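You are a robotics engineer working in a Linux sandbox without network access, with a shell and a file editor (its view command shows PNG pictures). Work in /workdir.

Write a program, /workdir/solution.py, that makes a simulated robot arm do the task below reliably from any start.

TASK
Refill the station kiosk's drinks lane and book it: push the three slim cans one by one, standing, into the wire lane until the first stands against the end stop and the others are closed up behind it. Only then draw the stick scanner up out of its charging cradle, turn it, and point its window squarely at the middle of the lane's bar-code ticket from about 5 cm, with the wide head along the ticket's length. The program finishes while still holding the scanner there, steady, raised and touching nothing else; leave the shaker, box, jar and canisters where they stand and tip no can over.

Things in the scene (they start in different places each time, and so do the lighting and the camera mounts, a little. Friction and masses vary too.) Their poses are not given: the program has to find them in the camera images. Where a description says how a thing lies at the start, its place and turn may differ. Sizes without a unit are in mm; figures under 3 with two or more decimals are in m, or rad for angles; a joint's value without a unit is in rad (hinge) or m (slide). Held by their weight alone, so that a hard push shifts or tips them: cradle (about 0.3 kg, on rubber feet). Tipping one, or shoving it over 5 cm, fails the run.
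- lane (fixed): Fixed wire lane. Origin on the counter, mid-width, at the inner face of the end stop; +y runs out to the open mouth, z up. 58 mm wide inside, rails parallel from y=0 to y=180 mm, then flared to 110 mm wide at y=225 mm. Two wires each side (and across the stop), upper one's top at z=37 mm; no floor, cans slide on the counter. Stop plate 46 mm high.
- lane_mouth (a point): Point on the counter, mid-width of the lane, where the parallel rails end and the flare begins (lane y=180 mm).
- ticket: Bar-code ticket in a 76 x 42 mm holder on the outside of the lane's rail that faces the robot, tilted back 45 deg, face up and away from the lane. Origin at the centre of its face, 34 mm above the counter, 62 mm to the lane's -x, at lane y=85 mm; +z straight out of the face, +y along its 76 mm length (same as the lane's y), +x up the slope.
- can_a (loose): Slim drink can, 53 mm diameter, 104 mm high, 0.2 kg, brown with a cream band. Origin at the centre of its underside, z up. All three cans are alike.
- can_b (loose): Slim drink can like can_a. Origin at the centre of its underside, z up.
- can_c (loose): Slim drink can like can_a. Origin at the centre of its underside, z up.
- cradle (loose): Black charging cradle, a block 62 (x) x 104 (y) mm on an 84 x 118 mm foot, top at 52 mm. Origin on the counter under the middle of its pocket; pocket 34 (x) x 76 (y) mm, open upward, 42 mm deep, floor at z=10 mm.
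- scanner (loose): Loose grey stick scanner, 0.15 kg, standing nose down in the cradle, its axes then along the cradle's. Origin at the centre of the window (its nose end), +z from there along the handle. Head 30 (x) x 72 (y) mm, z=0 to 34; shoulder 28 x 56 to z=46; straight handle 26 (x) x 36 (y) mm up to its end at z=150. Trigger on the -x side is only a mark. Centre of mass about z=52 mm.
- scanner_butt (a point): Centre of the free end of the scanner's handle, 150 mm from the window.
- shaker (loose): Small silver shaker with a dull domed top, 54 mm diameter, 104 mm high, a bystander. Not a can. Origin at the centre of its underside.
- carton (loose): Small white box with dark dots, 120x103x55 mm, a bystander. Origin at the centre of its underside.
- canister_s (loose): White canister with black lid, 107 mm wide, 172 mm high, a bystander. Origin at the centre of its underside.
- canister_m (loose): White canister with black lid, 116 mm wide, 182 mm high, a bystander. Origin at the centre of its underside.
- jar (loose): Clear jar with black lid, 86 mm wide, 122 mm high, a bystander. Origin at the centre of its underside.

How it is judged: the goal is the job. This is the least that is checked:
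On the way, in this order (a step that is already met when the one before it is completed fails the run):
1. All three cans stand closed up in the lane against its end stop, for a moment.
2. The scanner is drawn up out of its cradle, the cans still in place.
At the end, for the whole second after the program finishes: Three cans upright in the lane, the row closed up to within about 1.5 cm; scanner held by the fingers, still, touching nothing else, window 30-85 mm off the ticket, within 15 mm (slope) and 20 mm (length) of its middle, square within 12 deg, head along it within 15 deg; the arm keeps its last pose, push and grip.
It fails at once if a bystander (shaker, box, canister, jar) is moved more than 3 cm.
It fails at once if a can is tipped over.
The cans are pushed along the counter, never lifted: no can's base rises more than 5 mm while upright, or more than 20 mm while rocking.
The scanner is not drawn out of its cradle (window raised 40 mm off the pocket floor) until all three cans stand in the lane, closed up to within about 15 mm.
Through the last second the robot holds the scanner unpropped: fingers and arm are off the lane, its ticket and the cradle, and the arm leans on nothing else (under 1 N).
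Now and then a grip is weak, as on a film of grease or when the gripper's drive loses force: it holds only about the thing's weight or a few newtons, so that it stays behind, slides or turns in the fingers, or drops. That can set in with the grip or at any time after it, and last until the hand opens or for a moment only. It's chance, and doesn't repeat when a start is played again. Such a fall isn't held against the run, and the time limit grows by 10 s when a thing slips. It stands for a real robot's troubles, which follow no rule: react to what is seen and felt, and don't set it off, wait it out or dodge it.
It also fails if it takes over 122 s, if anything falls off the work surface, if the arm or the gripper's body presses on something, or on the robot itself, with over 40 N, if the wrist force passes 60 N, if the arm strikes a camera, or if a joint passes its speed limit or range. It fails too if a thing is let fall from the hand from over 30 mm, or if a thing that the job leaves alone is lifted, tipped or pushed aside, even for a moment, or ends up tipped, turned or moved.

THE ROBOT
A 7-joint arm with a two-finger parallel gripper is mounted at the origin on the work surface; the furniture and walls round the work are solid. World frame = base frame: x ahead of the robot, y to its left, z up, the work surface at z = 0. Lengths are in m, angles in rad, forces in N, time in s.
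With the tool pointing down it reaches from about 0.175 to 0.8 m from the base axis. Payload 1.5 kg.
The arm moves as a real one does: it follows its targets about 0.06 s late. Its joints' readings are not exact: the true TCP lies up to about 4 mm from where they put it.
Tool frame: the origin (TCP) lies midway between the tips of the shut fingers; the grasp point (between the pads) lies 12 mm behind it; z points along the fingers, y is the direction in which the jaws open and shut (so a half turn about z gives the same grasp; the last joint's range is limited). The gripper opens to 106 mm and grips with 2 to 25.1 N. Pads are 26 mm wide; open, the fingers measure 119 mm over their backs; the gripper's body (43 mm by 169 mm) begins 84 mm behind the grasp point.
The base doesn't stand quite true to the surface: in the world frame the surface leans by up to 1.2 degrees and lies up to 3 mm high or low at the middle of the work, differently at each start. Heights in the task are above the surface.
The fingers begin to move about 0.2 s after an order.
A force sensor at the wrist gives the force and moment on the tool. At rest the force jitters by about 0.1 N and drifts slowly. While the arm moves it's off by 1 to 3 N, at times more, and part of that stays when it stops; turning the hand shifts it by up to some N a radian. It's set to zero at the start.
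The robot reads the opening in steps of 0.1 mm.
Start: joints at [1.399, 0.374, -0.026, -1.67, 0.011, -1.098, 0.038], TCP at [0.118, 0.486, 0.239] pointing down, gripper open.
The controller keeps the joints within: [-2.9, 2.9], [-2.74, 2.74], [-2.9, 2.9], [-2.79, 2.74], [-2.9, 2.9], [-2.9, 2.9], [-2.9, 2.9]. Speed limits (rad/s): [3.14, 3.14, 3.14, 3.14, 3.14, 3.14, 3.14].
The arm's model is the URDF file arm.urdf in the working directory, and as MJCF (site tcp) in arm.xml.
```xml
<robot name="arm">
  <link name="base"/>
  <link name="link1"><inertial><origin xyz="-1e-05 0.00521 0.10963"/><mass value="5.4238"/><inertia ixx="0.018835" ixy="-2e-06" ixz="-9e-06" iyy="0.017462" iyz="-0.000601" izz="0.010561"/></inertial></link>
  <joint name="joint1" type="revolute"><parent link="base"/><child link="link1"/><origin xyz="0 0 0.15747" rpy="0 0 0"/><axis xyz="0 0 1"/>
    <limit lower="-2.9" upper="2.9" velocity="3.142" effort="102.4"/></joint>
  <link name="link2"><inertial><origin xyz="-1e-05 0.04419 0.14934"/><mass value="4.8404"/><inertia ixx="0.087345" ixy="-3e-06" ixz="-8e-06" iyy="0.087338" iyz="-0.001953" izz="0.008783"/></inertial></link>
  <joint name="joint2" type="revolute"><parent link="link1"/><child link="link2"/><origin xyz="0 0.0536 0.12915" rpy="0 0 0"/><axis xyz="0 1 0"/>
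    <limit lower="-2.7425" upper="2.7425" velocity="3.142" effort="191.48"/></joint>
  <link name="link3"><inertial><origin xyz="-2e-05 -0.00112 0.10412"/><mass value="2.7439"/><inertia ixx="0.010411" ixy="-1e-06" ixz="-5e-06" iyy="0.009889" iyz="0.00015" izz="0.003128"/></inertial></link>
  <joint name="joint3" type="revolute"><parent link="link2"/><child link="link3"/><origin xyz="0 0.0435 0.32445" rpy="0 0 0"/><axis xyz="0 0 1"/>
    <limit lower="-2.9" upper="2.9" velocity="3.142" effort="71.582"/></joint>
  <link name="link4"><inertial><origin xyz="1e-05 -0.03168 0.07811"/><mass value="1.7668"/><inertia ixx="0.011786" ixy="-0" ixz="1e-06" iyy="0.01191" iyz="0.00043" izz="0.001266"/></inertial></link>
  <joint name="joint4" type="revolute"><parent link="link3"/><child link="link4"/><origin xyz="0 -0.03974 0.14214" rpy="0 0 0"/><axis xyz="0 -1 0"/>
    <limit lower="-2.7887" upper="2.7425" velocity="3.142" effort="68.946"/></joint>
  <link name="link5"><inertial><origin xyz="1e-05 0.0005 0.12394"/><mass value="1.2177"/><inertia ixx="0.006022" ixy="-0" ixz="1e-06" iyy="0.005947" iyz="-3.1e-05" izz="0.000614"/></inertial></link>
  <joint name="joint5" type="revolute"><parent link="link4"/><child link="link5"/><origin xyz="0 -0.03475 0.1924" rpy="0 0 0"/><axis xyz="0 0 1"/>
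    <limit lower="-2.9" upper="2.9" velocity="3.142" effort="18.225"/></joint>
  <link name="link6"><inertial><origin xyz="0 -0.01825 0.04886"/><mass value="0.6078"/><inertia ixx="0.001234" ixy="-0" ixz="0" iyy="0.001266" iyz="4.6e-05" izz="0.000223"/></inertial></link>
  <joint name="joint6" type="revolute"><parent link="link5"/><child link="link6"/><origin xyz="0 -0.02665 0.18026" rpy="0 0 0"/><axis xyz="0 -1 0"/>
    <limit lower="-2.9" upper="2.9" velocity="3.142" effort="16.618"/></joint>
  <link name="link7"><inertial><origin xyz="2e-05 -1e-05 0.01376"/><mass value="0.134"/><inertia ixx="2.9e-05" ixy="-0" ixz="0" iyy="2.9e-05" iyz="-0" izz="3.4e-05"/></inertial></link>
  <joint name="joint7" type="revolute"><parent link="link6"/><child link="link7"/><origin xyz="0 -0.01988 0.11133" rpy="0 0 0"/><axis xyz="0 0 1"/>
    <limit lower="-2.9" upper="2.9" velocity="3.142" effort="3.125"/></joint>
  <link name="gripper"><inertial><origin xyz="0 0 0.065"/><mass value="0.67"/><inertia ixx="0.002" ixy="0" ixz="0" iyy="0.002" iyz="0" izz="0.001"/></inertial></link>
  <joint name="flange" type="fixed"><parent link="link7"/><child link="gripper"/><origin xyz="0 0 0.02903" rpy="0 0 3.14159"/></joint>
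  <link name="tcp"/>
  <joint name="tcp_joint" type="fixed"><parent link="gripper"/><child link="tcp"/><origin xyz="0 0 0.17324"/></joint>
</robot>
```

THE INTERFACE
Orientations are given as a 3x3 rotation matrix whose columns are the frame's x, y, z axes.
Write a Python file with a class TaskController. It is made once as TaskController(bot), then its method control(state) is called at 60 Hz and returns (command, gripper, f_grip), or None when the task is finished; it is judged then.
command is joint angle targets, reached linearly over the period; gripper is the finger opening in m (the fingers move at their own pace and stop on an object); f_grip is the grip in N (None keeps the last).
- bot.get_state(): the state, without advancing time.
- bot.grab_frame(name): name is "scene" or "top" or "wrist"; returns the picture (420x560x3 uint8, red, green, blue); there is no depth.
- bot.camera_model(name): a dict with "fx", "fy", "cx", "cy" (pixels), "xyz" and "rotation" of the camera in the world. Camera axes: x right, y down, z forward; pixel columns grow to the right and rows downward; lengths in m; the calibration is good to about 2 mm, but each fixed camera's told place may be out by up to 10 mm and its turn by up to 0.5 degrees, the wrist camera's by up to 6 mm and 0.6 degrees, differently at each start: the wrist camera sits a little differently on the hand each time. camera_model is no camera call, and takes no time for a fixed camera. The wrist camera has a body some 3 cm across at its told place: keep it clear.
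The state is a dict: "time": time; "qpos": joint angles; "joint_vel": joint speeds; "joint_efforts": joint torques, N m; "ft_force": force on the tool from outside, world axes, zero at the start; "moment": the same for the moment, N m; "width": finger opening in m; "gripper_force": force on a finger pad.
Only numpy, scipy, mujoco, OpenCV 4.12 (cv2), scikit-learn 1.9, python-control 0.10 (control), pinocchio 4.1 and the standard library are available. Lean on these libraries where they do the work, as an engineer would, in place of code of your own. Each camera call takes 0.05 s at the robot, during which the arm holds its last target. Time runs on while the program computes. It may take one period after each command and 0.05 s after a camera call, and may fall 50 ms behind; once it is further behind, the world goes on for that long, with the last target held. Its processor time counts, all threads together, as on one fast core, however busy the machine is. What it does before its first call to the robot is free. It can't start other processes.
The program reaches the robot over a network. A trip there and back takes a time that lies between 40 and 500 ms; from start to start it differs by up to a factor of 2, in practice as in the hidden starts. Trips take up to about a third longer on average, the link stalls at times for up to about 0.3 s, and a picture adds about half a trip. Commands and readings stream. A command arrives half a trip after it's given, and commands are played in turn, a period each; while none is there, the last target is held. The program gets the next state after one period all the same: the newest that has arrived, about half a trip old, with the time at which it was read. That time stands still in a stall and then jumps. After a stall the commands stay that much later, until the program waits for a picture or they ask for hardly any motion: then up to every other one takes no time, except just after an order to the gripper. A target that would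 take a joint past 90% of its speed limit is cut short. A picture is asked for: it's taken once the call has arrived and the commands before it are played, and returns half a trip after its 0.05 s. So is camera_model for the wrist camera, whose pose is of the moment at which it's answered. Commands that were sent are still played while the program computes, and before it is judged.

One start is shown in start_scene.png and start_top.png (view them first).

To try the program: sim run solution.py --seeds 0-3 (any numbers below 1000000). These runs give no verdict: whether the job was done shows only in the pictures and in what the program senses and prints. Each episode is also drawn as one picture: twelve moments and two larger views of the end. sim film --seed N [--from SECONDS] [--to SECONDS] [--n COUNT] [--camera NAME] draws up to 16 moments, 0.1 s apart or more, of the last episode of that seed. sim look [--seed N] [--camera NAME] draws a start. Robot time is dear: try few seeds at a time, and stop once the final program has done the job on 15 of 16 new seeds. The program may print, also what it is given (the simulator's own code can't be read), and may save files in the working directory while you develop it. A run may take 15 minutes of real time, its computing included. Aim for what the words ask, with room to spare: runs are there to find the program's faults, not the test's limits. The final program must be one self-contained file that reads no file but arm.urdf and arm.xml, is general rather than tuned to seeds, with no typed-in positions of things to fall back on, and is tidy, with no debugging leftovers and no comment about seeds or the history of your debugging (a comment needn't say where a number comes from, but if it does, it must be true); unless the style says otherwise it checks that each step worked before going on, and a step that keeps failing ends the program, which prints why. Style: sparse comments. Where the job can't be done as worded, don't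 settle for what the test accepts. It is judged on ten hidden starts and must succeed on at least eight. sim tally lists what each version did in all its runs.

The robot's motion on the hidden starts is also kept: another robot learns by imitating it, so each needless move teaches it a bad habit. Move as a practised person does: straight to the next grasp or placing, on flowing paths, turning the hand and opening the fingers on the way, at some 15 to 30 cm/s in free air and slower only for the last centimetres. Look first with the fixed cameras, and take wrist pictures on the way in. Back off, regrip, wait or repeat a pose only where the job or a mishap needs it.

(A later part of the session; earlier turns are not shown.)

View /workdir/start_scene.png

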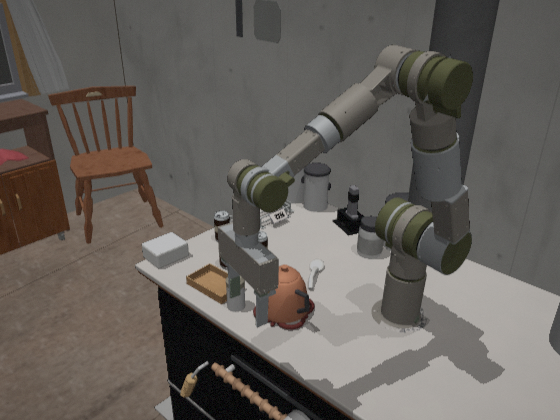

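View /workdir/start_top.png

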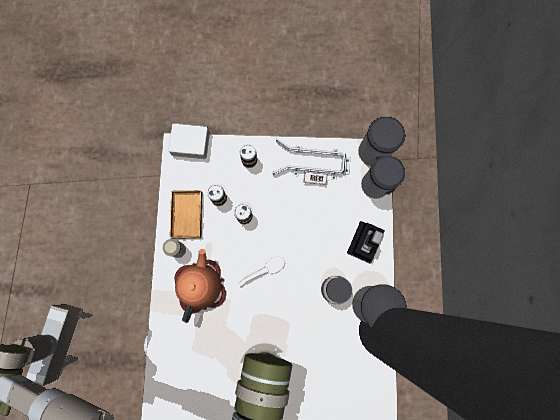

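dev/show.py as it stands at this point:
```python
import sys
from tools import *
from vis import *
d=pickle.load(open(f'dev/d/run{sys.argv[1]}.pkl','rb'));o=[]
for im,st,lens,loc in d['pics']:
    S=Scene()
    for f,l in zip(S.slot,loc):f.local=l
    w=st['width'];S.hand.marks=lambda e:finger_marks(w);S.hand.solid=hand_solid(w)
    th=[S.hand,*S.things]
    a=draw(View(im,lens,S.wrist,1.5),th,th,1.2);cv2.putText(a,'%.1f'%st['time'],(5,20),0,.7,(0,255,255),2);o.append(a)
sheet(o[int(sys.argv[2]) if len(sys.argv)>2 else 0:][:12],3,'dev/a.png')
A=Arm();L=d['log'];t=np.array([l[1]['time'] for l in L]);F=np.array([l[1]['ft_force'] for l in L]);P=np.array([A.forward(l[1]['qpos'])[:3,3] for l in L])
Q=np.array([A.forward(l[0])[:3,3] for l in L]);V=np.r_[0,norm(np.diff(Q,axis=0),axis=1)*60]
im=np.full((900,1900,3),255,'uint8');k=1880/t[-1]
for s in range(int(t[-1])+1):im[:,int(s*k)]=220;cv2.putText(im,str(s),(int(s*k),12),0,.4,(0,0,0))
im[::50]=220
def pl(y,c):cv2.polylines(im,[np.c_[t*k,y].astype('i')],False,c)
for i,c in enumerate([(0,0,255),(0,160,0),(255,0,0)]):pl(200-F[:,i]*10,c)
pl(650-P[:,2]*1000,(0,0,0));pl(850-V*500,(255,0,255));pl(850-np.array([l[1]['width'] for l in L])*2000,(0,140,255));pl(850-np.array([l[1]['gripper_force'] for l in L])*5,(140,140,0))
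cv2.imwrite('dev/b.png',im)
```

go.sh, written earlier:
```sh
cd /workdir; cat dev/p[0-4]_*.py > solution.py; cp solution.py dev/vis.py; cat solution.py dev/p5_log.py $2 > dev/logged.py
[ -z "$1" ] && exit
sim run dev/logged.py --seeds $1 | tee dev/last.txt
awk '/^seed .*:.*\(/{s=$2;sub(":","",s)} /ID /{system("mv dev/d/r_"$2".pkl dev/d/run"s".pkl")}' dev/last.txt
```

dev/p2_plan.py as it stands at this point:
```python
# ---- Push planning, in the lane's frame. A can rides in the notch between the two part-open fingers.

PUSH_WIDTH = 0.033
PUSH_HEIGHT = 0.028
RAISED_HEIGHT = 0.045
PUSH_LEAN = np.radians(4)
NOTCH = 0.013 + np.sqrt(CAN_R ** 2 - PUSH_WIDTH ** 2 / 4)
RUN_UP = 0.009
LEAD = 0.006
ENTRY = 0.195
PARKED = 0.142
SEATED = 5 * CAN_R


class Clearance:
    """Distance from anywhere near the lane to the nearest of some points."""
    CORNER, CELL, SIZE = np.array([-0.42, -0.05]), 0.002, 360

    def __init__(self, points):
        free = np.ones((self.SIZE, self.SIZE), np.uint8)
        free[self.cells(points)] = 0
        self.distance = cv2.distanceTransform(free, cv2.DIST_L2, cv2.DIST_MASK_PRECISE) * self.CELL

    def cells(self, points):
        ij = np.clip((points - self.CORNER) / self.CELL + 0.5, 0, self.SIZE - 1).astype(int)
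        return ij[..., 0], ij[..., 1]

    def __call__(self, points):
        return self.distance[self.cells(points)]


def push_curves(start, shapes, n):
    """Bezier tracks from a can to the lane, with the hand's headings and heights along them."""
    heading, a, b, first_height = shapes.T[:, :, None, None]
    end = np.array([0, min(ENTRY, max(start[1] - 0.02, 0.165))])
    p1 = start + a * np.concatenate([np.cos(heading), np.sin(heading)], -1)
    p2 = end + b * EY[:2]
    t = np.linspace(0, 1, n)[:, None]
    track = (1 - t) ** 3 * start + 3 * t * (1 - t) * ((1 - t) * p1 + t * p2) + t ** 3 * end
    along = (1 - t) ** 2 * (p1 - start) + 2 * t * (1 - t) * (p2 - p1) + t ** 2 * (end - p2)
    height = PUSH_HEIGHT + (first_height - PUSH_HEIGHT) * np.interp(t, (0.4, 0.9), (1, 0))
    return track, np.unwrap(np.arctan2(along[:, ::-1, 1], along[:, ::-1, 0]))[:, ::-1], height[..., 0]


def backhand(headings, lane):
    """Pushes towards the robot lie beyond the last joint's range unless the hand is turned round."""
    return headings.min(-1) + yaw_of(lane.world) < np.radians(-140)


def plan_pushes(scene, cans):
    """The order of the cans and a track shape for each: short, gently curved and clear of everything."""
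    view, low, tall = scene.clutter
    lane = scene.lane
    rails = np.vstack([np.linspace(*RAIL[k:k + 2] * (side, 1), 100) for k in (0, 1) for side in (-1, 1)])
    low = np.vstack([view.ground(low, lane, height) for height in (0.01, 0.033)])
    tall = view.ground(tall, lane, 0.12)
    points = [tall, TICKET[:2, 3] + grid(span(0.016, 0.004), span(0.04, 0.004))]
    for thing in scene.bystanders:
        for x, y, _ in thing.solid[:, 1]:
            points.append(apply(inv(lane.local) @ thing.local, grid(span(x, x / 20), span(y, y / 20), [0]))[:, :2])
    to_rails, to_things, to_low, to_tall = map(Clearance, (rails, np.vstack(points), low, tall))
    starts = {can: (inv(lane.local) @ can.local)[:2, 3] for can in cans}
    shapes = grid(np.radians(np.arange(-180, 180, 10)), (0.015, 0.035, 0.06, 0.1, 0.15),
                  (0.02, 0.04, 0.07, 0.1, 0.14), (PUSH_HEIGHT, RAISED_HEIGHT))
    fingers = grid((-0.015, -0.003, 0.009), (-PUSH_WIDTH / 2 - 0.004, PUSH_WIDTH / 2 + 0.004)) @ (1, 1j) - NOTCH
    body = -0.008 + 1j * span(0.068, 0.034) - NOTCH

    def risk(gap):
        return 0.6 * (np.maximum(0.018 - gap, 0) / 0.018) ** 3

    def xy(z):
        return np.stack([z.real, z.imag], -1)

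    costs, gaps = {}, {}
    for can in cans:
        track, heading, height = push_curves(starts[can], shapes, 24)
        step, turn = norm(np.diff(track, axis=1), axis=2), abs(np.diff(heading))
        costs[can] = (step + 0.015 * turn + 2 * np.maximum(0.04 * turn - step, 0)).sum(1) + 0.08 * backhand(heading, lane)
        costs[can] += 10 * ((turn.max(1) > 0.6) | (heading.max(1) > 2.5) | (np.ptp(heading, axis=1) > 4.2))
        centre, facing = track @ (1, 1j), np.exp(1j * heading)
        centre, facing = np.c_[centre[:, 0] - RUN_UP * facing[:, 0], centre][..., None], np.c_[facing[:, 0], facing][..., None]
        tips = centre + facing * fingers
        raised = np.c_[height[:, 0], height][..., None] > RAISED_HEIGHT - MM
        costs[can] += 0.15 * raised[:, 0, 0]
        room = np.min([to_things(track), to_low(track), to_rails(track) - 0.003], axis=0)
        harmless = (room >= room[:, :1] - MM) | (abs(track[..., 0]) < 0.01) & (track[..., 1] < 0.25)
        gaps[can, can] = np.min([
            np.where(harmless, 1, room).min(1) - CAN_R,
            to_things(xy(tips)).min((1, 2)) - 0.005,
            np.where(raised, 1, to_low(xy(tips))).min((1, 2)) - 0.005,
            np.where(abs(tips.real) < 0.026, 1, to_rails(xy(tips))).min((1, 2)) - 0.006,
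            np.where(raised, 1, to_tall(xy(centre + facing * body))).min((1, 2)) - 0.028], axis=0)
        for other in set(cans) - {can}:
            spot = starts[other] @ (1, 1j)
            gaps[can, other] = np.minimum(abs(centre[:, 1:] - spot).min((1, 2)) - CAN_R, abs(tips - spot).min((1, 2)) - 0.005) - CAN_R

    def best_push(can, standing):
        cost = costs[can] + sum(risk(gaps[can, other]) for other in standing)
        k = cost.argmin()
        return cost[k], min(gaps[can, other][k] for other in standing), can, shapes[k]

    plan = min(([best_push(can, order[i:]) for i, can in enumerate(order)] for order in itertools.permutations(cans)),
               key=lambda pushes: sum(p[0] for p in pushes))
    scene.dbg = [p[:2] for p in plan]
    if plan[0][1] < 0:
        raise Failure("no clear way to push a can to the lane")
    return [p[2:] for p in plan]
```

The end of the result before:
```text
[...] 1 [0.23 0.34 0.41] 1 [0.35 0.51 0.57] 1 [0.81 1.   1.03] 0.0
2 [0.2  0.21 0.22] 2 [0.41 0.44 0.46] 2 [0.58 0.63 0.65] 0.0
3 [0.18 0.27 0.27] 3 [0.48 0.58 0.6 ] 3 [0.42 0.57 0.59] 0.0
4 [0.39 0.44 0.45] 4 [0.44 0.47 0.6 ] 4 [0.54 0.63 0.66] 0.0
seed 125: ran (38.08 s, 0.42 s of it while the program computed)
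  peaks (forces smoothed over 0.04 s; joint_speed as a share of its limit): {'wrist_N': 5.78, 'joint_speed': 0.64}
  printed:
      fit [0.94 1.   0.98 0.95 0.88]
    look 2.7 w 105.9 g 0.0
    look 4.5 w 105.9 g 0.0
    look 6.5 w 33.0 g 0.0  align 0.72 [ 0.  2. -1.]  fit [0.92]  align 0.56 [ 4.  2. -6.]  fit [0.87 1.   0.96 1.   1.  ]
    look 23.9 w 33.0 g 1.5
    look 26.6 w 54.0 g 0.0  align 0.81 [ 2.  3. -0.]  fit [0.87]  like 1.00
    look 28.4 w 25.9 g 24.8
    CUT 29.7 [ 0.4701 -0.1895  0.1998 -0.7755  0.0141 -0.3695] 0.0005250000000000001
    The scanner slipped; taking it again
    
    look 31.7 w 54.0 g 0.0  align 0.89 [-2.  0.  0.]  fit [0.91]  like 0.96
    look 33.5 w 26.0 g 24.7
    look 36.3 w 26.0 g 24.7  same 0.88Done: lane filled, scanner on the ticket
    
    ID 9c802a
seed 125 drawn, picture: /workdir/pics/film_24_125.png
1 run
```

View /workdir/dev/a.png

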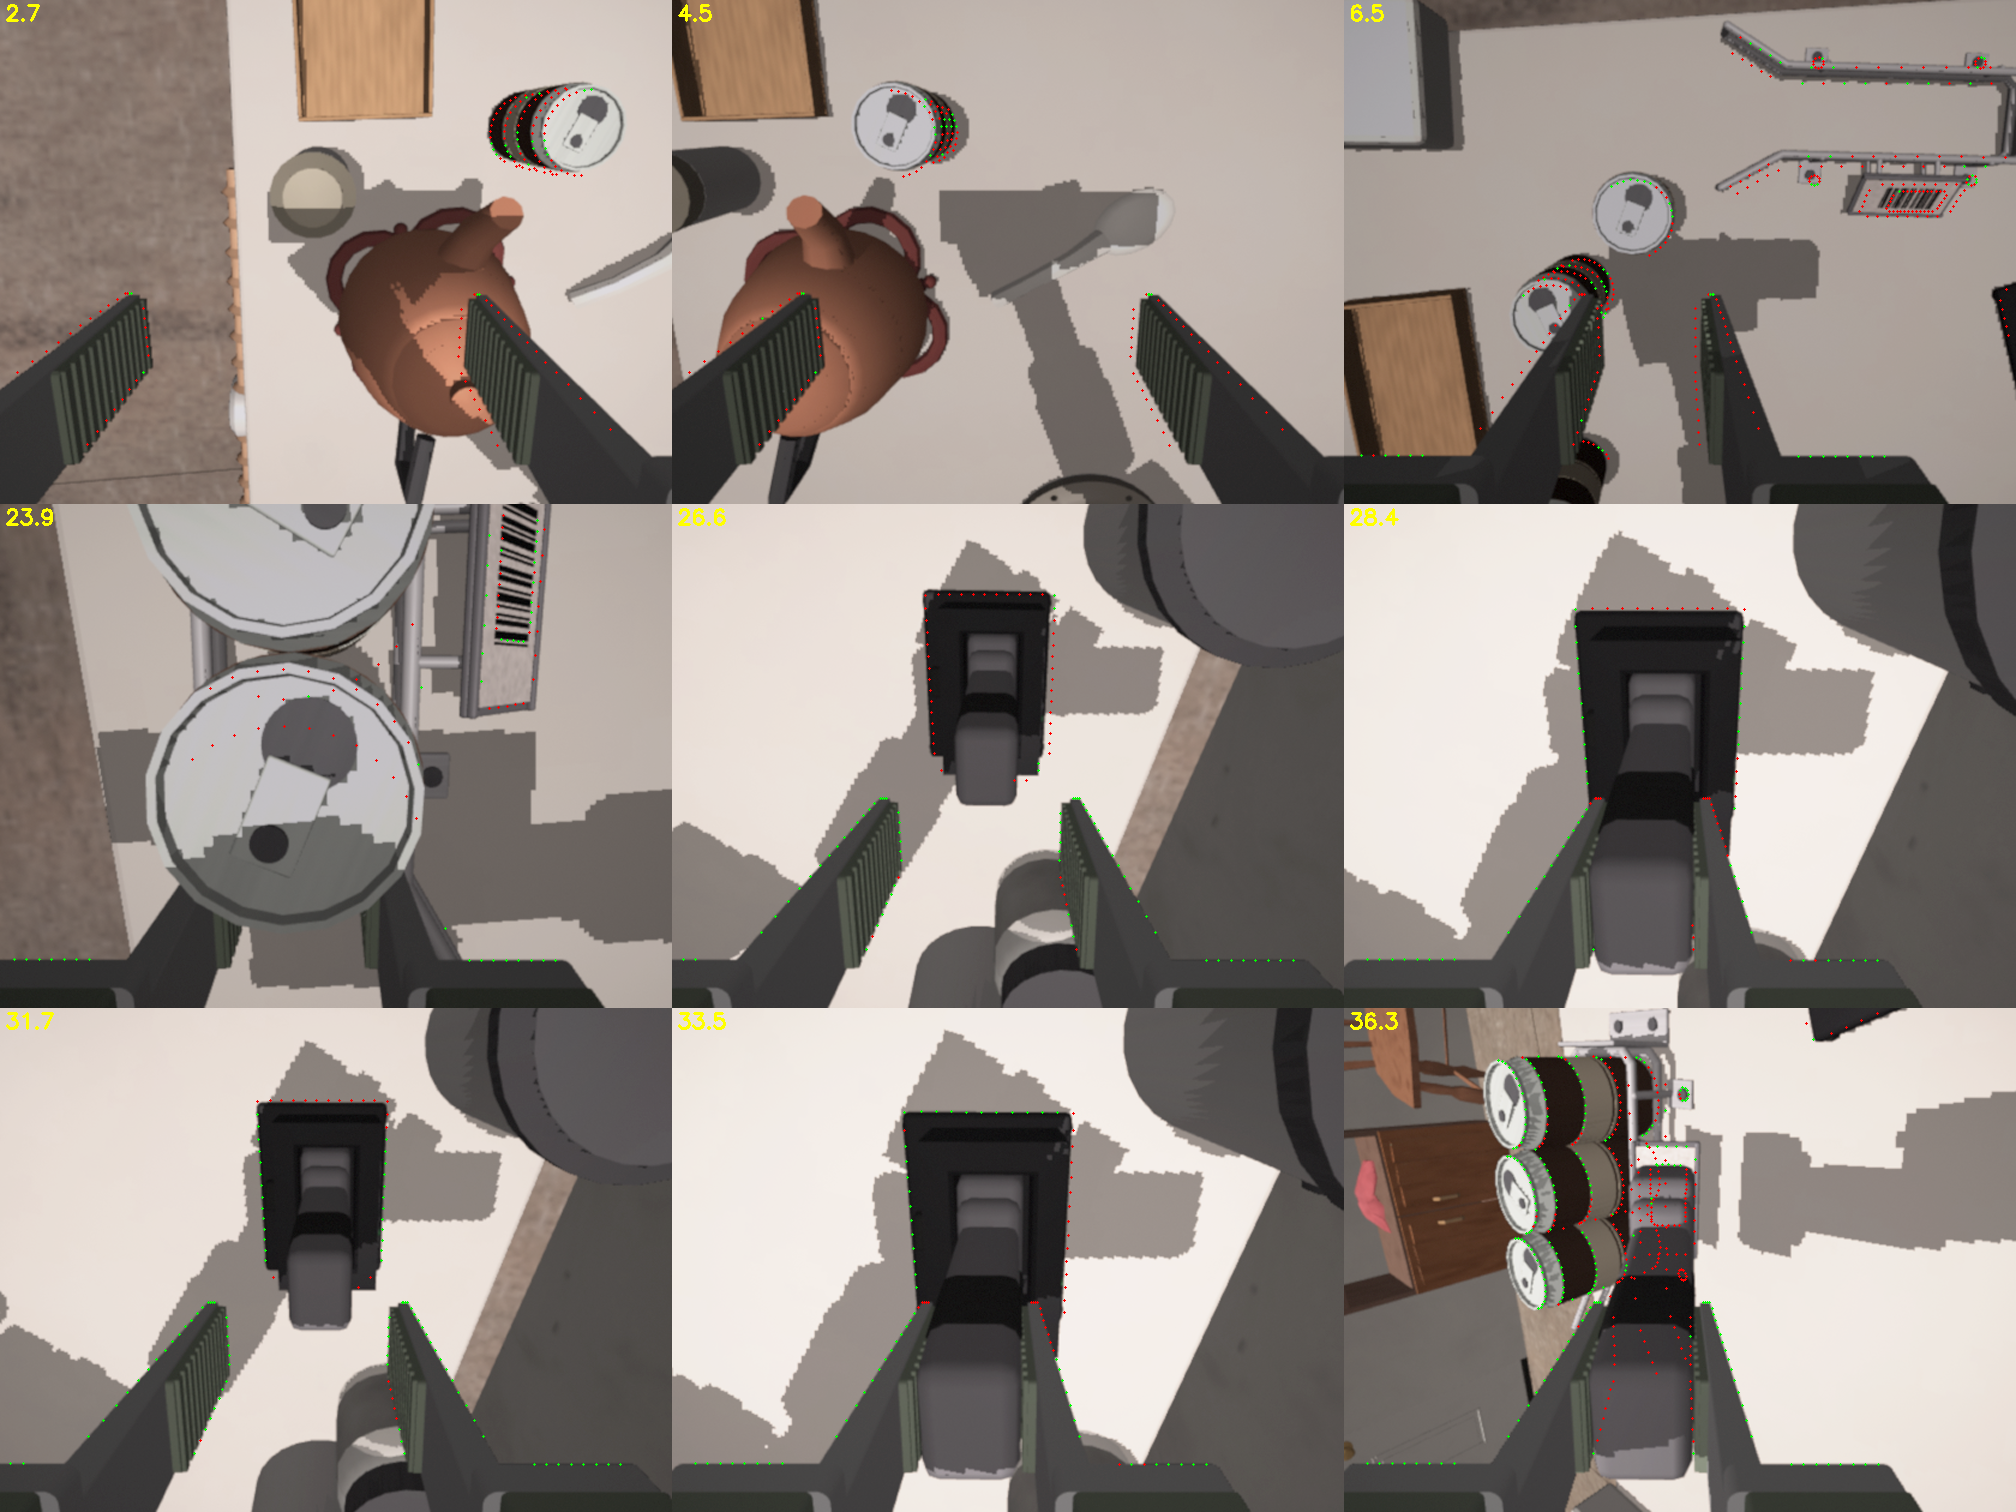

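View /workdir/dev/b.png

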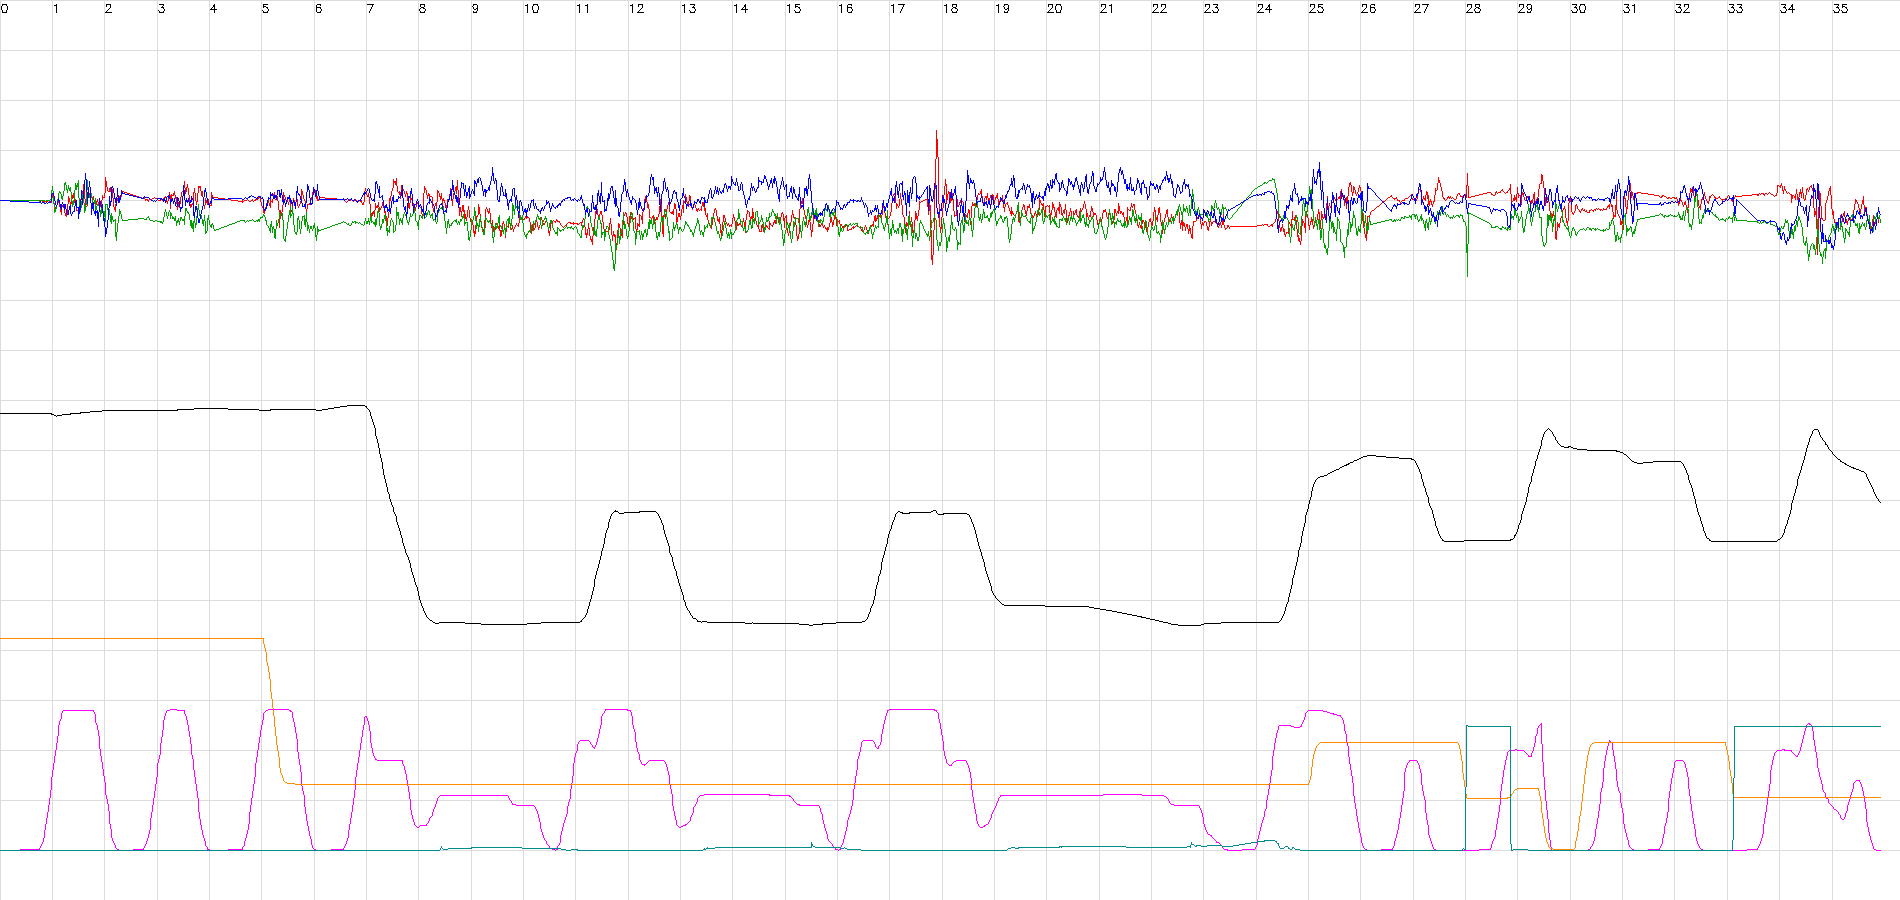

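```bash
cd /workdir; python - <<'E'
s=open('dev/p2_plan.py').read()
s=s.replace("np.where(raised, 1, to_tall(xy(centre + facing * body)))","np.where(raised & (abs(body.imag) > 0.05), 1, to_tall(xy(centre + facing * body)))").replace("- 0.028], axis=0)","- 0.024], axis=0)")
open('dev/p2_plan.py','w').write(s)
E
sed -i 's/^    th=.*/    th=[S.hand,*S.things]+([S.fallen] if S.fallen.local[2,3] else [])/' dev/show.py
for x in "5 62,25,.031" "6 125,25,.031" "7 85,3,.029"; do set -- $x; (cat dev/inj_t.py; echo "T0,TN,WW=$2") > dev/inj.py; bash dev/go.sh $1-$1 dev/inj.py; done; python dev/show.py 6 3; cp dev/a.png dev/c.png;python dev/show.py 5 3
```

View /workdir/dev/a.png

View /workdir/dev/c.png

```text
seed 5: ran (39.18 s, 0.92 s of it while the program computed)
  peaks (forces smoothed over 0.04 s; joint_speed as a share of its limit): {'wrist_N': 4.19, 'joint_speed': 0.64}
  printed:
      fit [0.98 1.   1.   0.94 0.86]
    look 4.1 w 33.0 g 0.0  align 0.82 [-4.  1.  3.]  fit [0.95]  align 0.53 [2. 4. 0.]  fit [0.91 0.96 0.97 0.98 1.  ]
    look 19.9 w 33.0 g 1.2
    look 22.5 w 54.0 g 0.0  align 0.82 [0. 1. 0.]  fit [0.89]  like 1.00
    look 24.3 w 25.9 g 24.8
    CUT 26.4 [ 0.4817 -0.1477  0.1482 -1.6519 -0.0343 -0.7929] 0.00042
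    The scanner slipped; taking it again
    
    look 29.8 w 62.0 g 0.0  fit [0.91]  fallen True [ 0.5292 -0.1873  0.0088] [ 0.7173 -0.5389  0.4416] [0.7623]
    look 32.4 w 62.0 g 0.0  fit [0.9]  fallen True [ 0.5281 -0.1873  0.0027] [ 0.7178 -0.5374  0.4427] [0.767]
    look 34.5 w 35.9 g 25.0
    look 37.4 w 35.9 g 25.0  same 0.86Done: lane filled, scanner on the ticket
    
    ID 643c67
seed 5 drawn, picture: /workdir/pics/film_25_5.png
1 run
seed 6: ran (37.87 s, 0.68 s of it while the program computed)
  peaks (forces smoothed over 0.04 s; joint_speed as a share of its limit): {'wrist_N': 22.35, 'joint_speed': 0.64}
  printed:
      fit [0.91 1.   0.92 0.89 1.  ]
    look 3.9 w 33.0 g 0.0  align 0.71 [ 1.  2. -5.]  fit [0.95]  align 0.50 [-2.  4.  0.]  fit [0.9  0.83 0.97 1.   0.95]
    look 20.1 w 33.0 g 1.3
    look 22.7 w 54.0 g 0.0  align 0.83 [ 0.  3. -0.]  fit [0.87]  like 1.00
    look 24.5 w 25.9 g 24.8
    look 27.2 w 30.9 g 1.4  same 0.53  held True [ 0.3  0.  -1. ] [ 0. -1.  0.] [0.15000000596046448, 0.5099999904632568]
    look 28.3 w 25.9 g 25.0  same 0.33  held True [0.8 0.  1. ] [ 0. -0.  0.] [0.07999999821186066, 0.6600000262260437]The scanner slipped; taking it again
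    
    look 33.5 w 25.9 g 25.0
    look 36.2 w 25.9 g 25.0  same 0.91Done: lane filled, scanner on the ticket
    
    ID efda2f
seed 6 drawn, picture: /workdir/pics/film_26_6.png
1 run
seed 7: ran (32.44 s, 0.66 s of it while the program computed)
  peaks (forces smoothed over 0.04 s; joint_speed as a share of its limit): {'wrist_N': 4.59, 'joint_speed': 0.64}
  printed:
      fit [0.96 1.   1.   0.98 0.96]
    look 4.2 w 33.0 g 0.0  align 0.65 [ 1. -2.  0.]  fit [0.88]  align 0.60 [-6. -0. -6.]  fit [0.85 0.84 0.94 0.94 0.94]
    look 22.3 w 33.0 g 1.3
    look 24.9 w 54.0 g 0.0  align 0.82 [1. 2. 0.]  fit [0.89]  like 1.00
    look 26.8 w 25.9 g 24.8
    look 29.5 w 25.9 g 24.9  same 0.47  held True [ 0.5  0.  -2. ] [ 0. -1.  0.] [0.3799999952316284, 0.6700000166893005]
    look 30.7 w 25.9 g 24.9  same 0.99Done: lane filled, scanner on the ticket
    
    ID df6382
seed 7 drawn, picture: /workdir/pics/film_27_7.png
1 run
```

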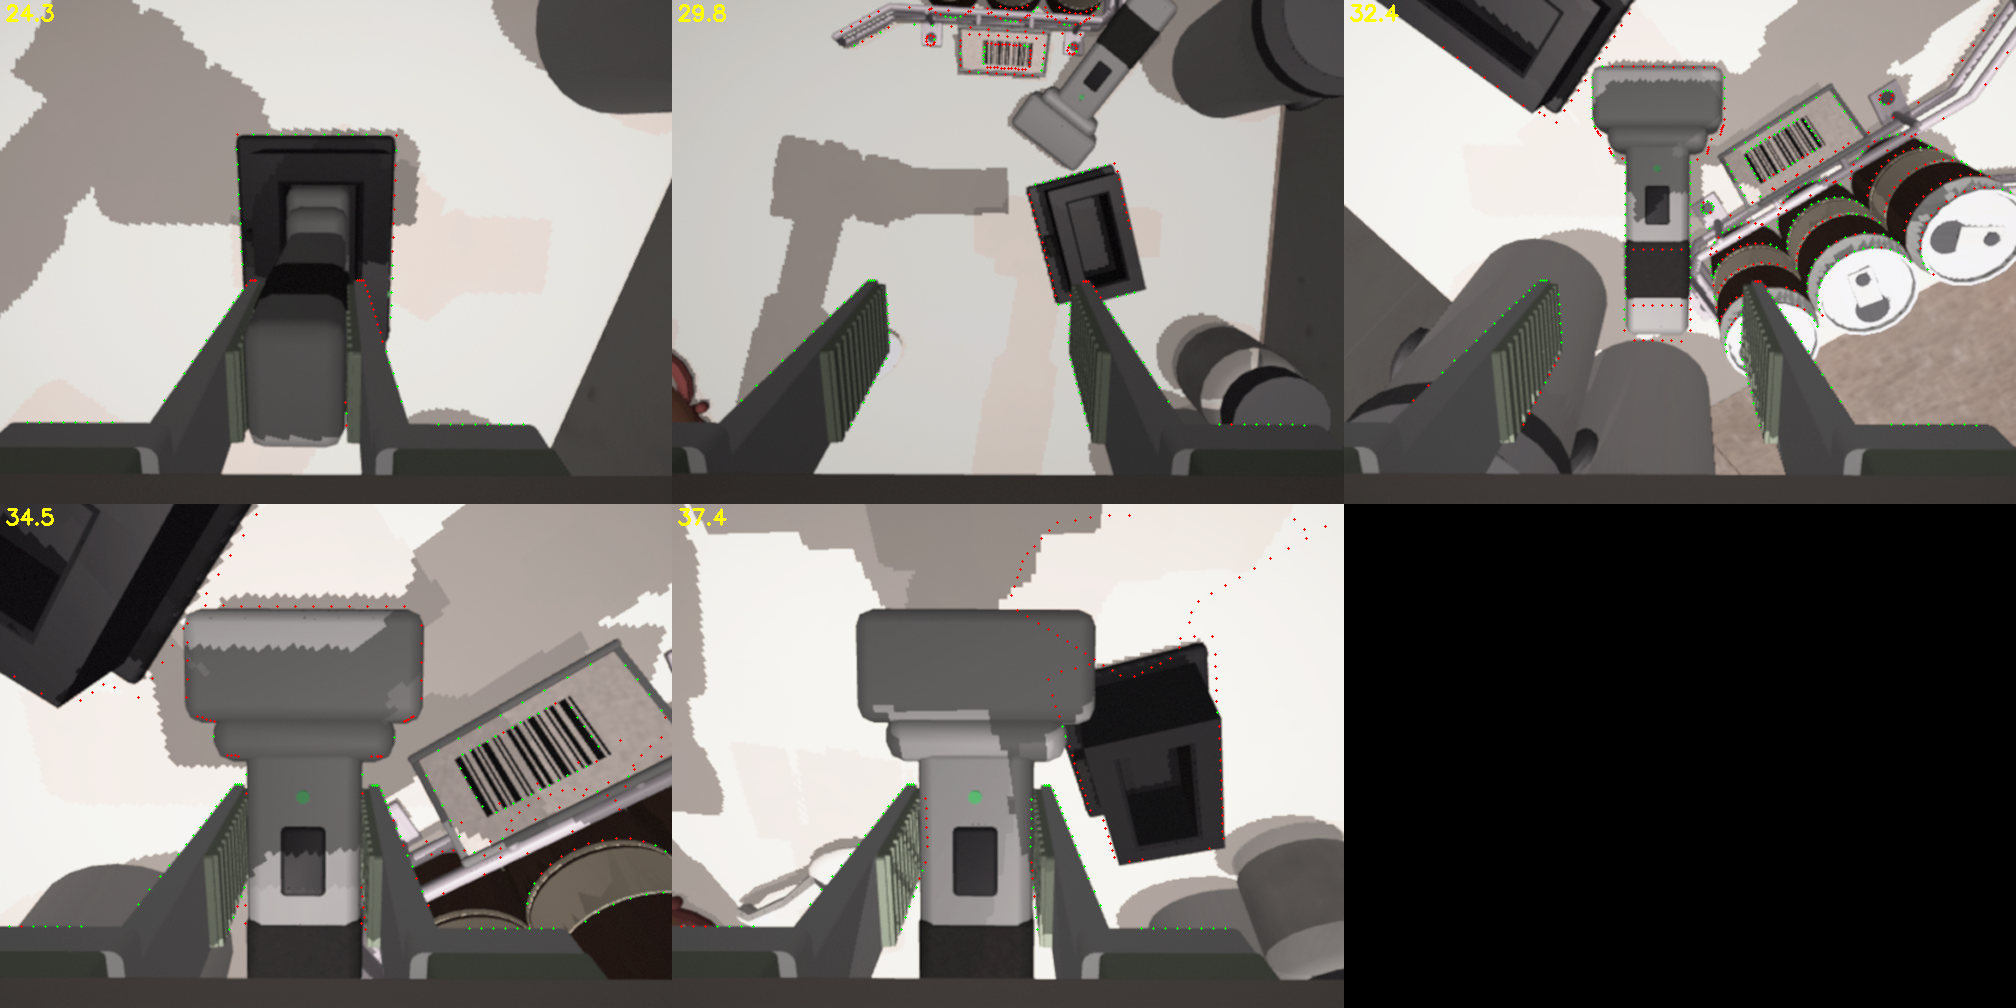

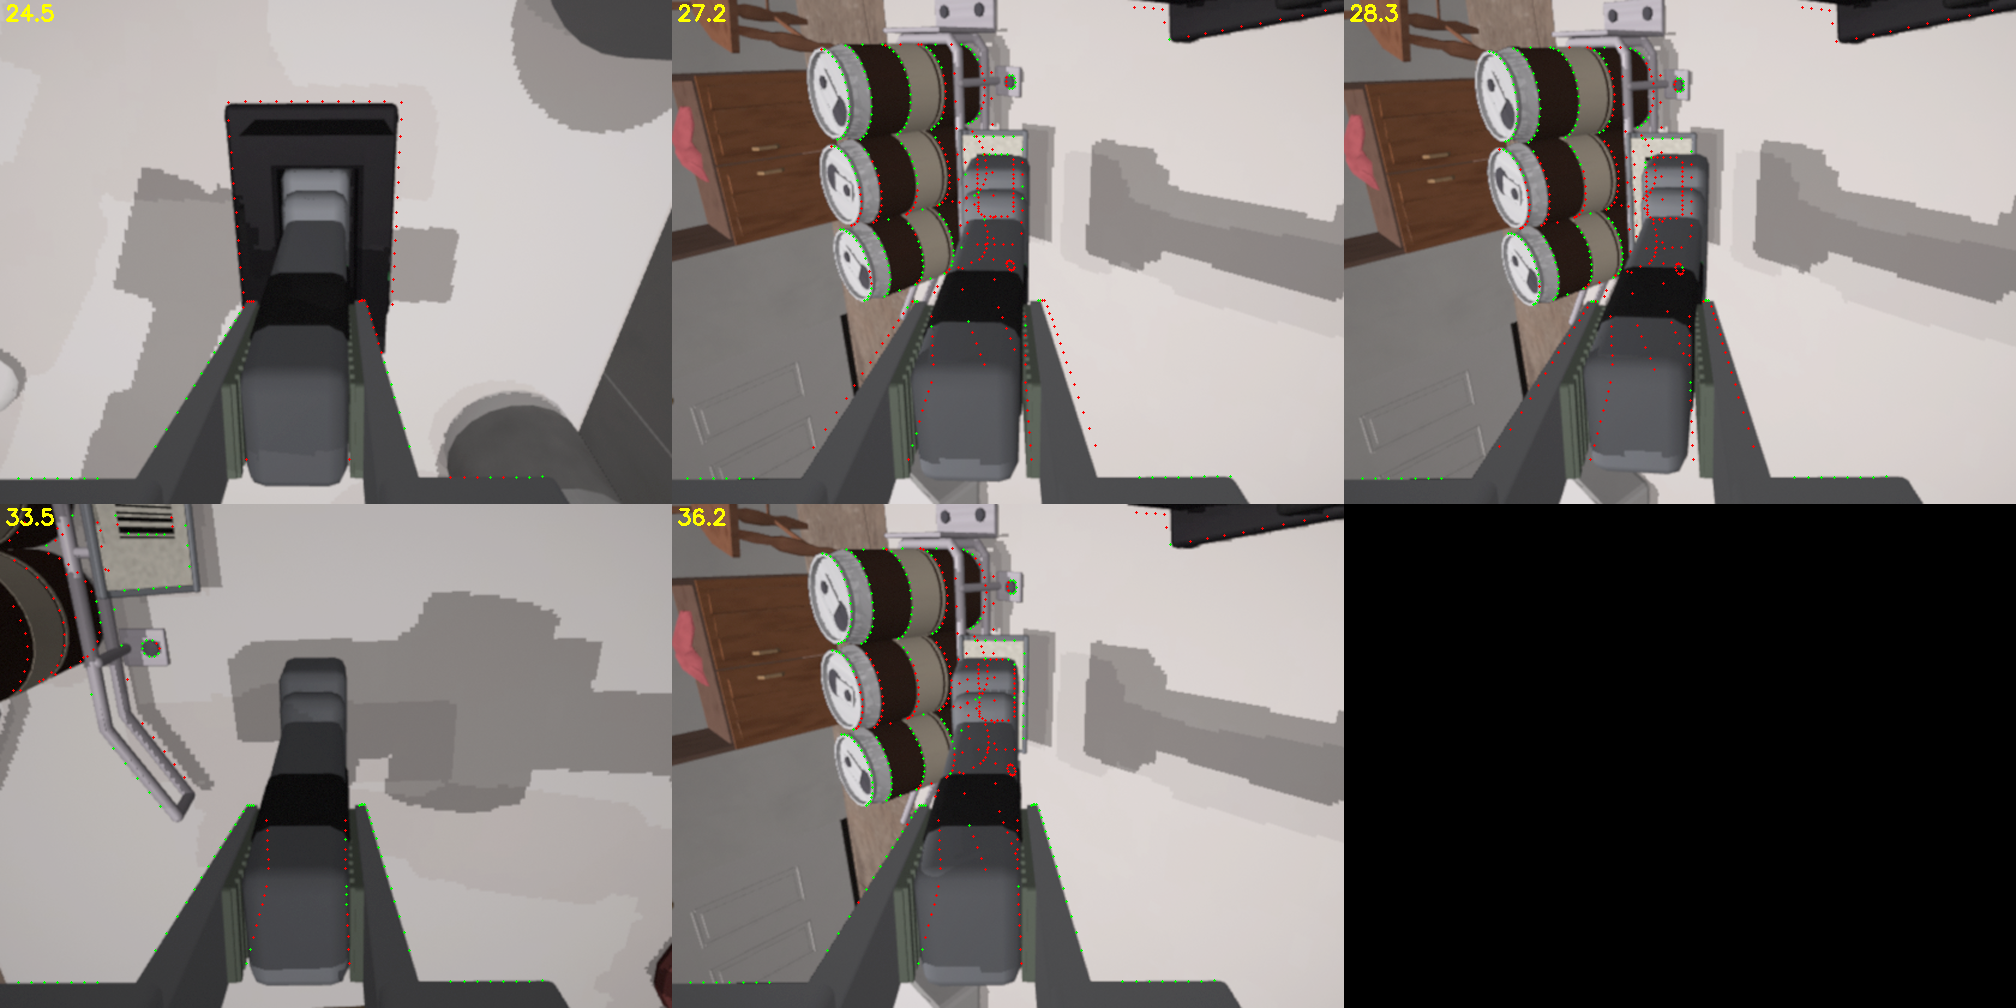

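```bash
cd /workdir; python - <<'E'
import pickle,numpy as np,sys
sys.path.insert(0,'dev');from vis import *
A=Arm();d=pickle.load(open('dev/d/run6.pkl','rb'))
for l in [l for l in d['log'] if 31<l[1]['time']<33.6][::3]:print(l[1]['time'],A.forward(l[0])[2,3].round(4),A.forward(l[1]['qpos'])[2,3].round(4),l[1]['ft_force'].round(1),round(l[1]['width'],4))
E
```

View /workdir/pics/film_25_5.png

```text
31.025 0.1182 0.1283 [-1.3 -4.9 -3.3] 0.0259
31.0667 0.1162 0.1277 [-2.6 -5.  -2.8] 0.0259
31.1083 0.1142 0.1289 [-2.4 -5.1 -1.6] 0.0259
31.1667 0.1122 0.1283 [-0.1 -5.3 -1.5] 0.0259
31.2167 0.1102 0.1252 [-1.4 -4.9 -2. ] 0.0259
31.275 0.1082 0.1219 [-2.4 -4.9 -2.6] 0.0259
31.325 0.1062 0.1199 [-2.  -4.5 -1.6] 0.0259
31.3667 0.1044 0.1184 [-2.2 -5.  -2.1] 0.0259
31.4167 0.1029 0.1164 [-2.1 -5.1 -1.9] 0.0259
31.4667 0.1018 0.1143 [-2.3 -5.4 -1.7] 0.0259
31.5167 0.101 0.1123 [-2.8 -5.8 -2.4] 0.0259
31.575 0.1006 0.11 [-2.5 -5.6 -2.6] 0.0259
31.6167 0.1006 0.1083 [-2.5 -5.3 -2.2] 0.0259
31.675 0.1006 0.1069 [-2.4 -4.7  4.6] 0.0259
31.7167 0.1006 0.1067 [-4.1 -5.9 11.1] 0.0259
31.775 0.1006 0.1065 [-5.4 -7.2 15.2] 0.0259
31.825 0.1006 0.1062 [-6.3 -7.  19.6] 0.0259
31.8667 0.1006 0.1062 [-6.3 -6.2 20.6] 0.0259
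31.925 0.1006 0.1062 [-6.9 -6.3 21.1] 0.0259
31.9667 0.1006 0.1062 [-6.9 -5.9 21.5] 0.0259
32.0167 0.1006 0.1062 [-6.8 -6.3 21.2] 0.0259
32.075 0.1006 0.1062 [-6.8 -6.  21.7] 0.0259
32.1167 0.1006 0.1044 [ 1.1 -6.   0.2] 0.0285
32.1667 0.1006 0.1007 [-1.9 -3.8 -1.3] 0.036
32.2167 0.1006 0.1001 [-3.3 -4.6 -0.7] 0.0399
32.2583 0.1009 0.1007 [-1.1 -5.4 -0. ] 0.0412
32.3167 0.1015 0.1003 [-2.6 -6.1  0.3] 0.0418
32.3667 0.102 0.1001 [-2.1 -5.1  0.4] 0.0419
32.4167 0.1024 0.1005 [-1.6 -4.7  0.1] 0.042
32.4667 0.1025 0.1004 [-1.8 -4.7  0.2] 0.042
32.525 0.1025 0.1002 [-1.8 -5.  -0.5] 0.042
32.575 0.1025 0.1004 [-1.9 -4.8 -0.5] 0.042
32.6167 0.1025 0.1004 [-1.7 -4.2 -0.1] 0.042
32.675 0.1025 0.1006 [-1.6 -4.6 -0.9] 0.042
32.7167 0.1025 0.1013 [-1.9 -5.1 -1. ] 0.042
32.7667 0.1025 0.102 [-1.6 -5.5 -0.3] 0.042
32.825 0.1025 0.102 [-1.4 -4.  -0.4] 0.042
32.8667 0.1025 0.102 [-1.6 -3.8 -0.7] 0.042
32.9167 0.1025 0.102 [-1.7 -4.3 -0.9] 0.042
32.9667 0.1025 0.102 [-1.7 -5.  -0.5] 0.0395
33.025 0.1025 0.1021 [-1.9 -4.7 -0.5] 0.0298
33.075 0.1025 0.1021 [-1.7 -5.3 -1.1] 0.0259
33.4833 0.1025 0.1021 [-1.7 -5.1 -1.5] 0.0259
33.5417 0.103 0.1021 [-1.7 -5.  -1.6] 0.0259
33.5833 0.1044 0.1021 [-1.8 -5.1 -1.7] 0.0259
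```

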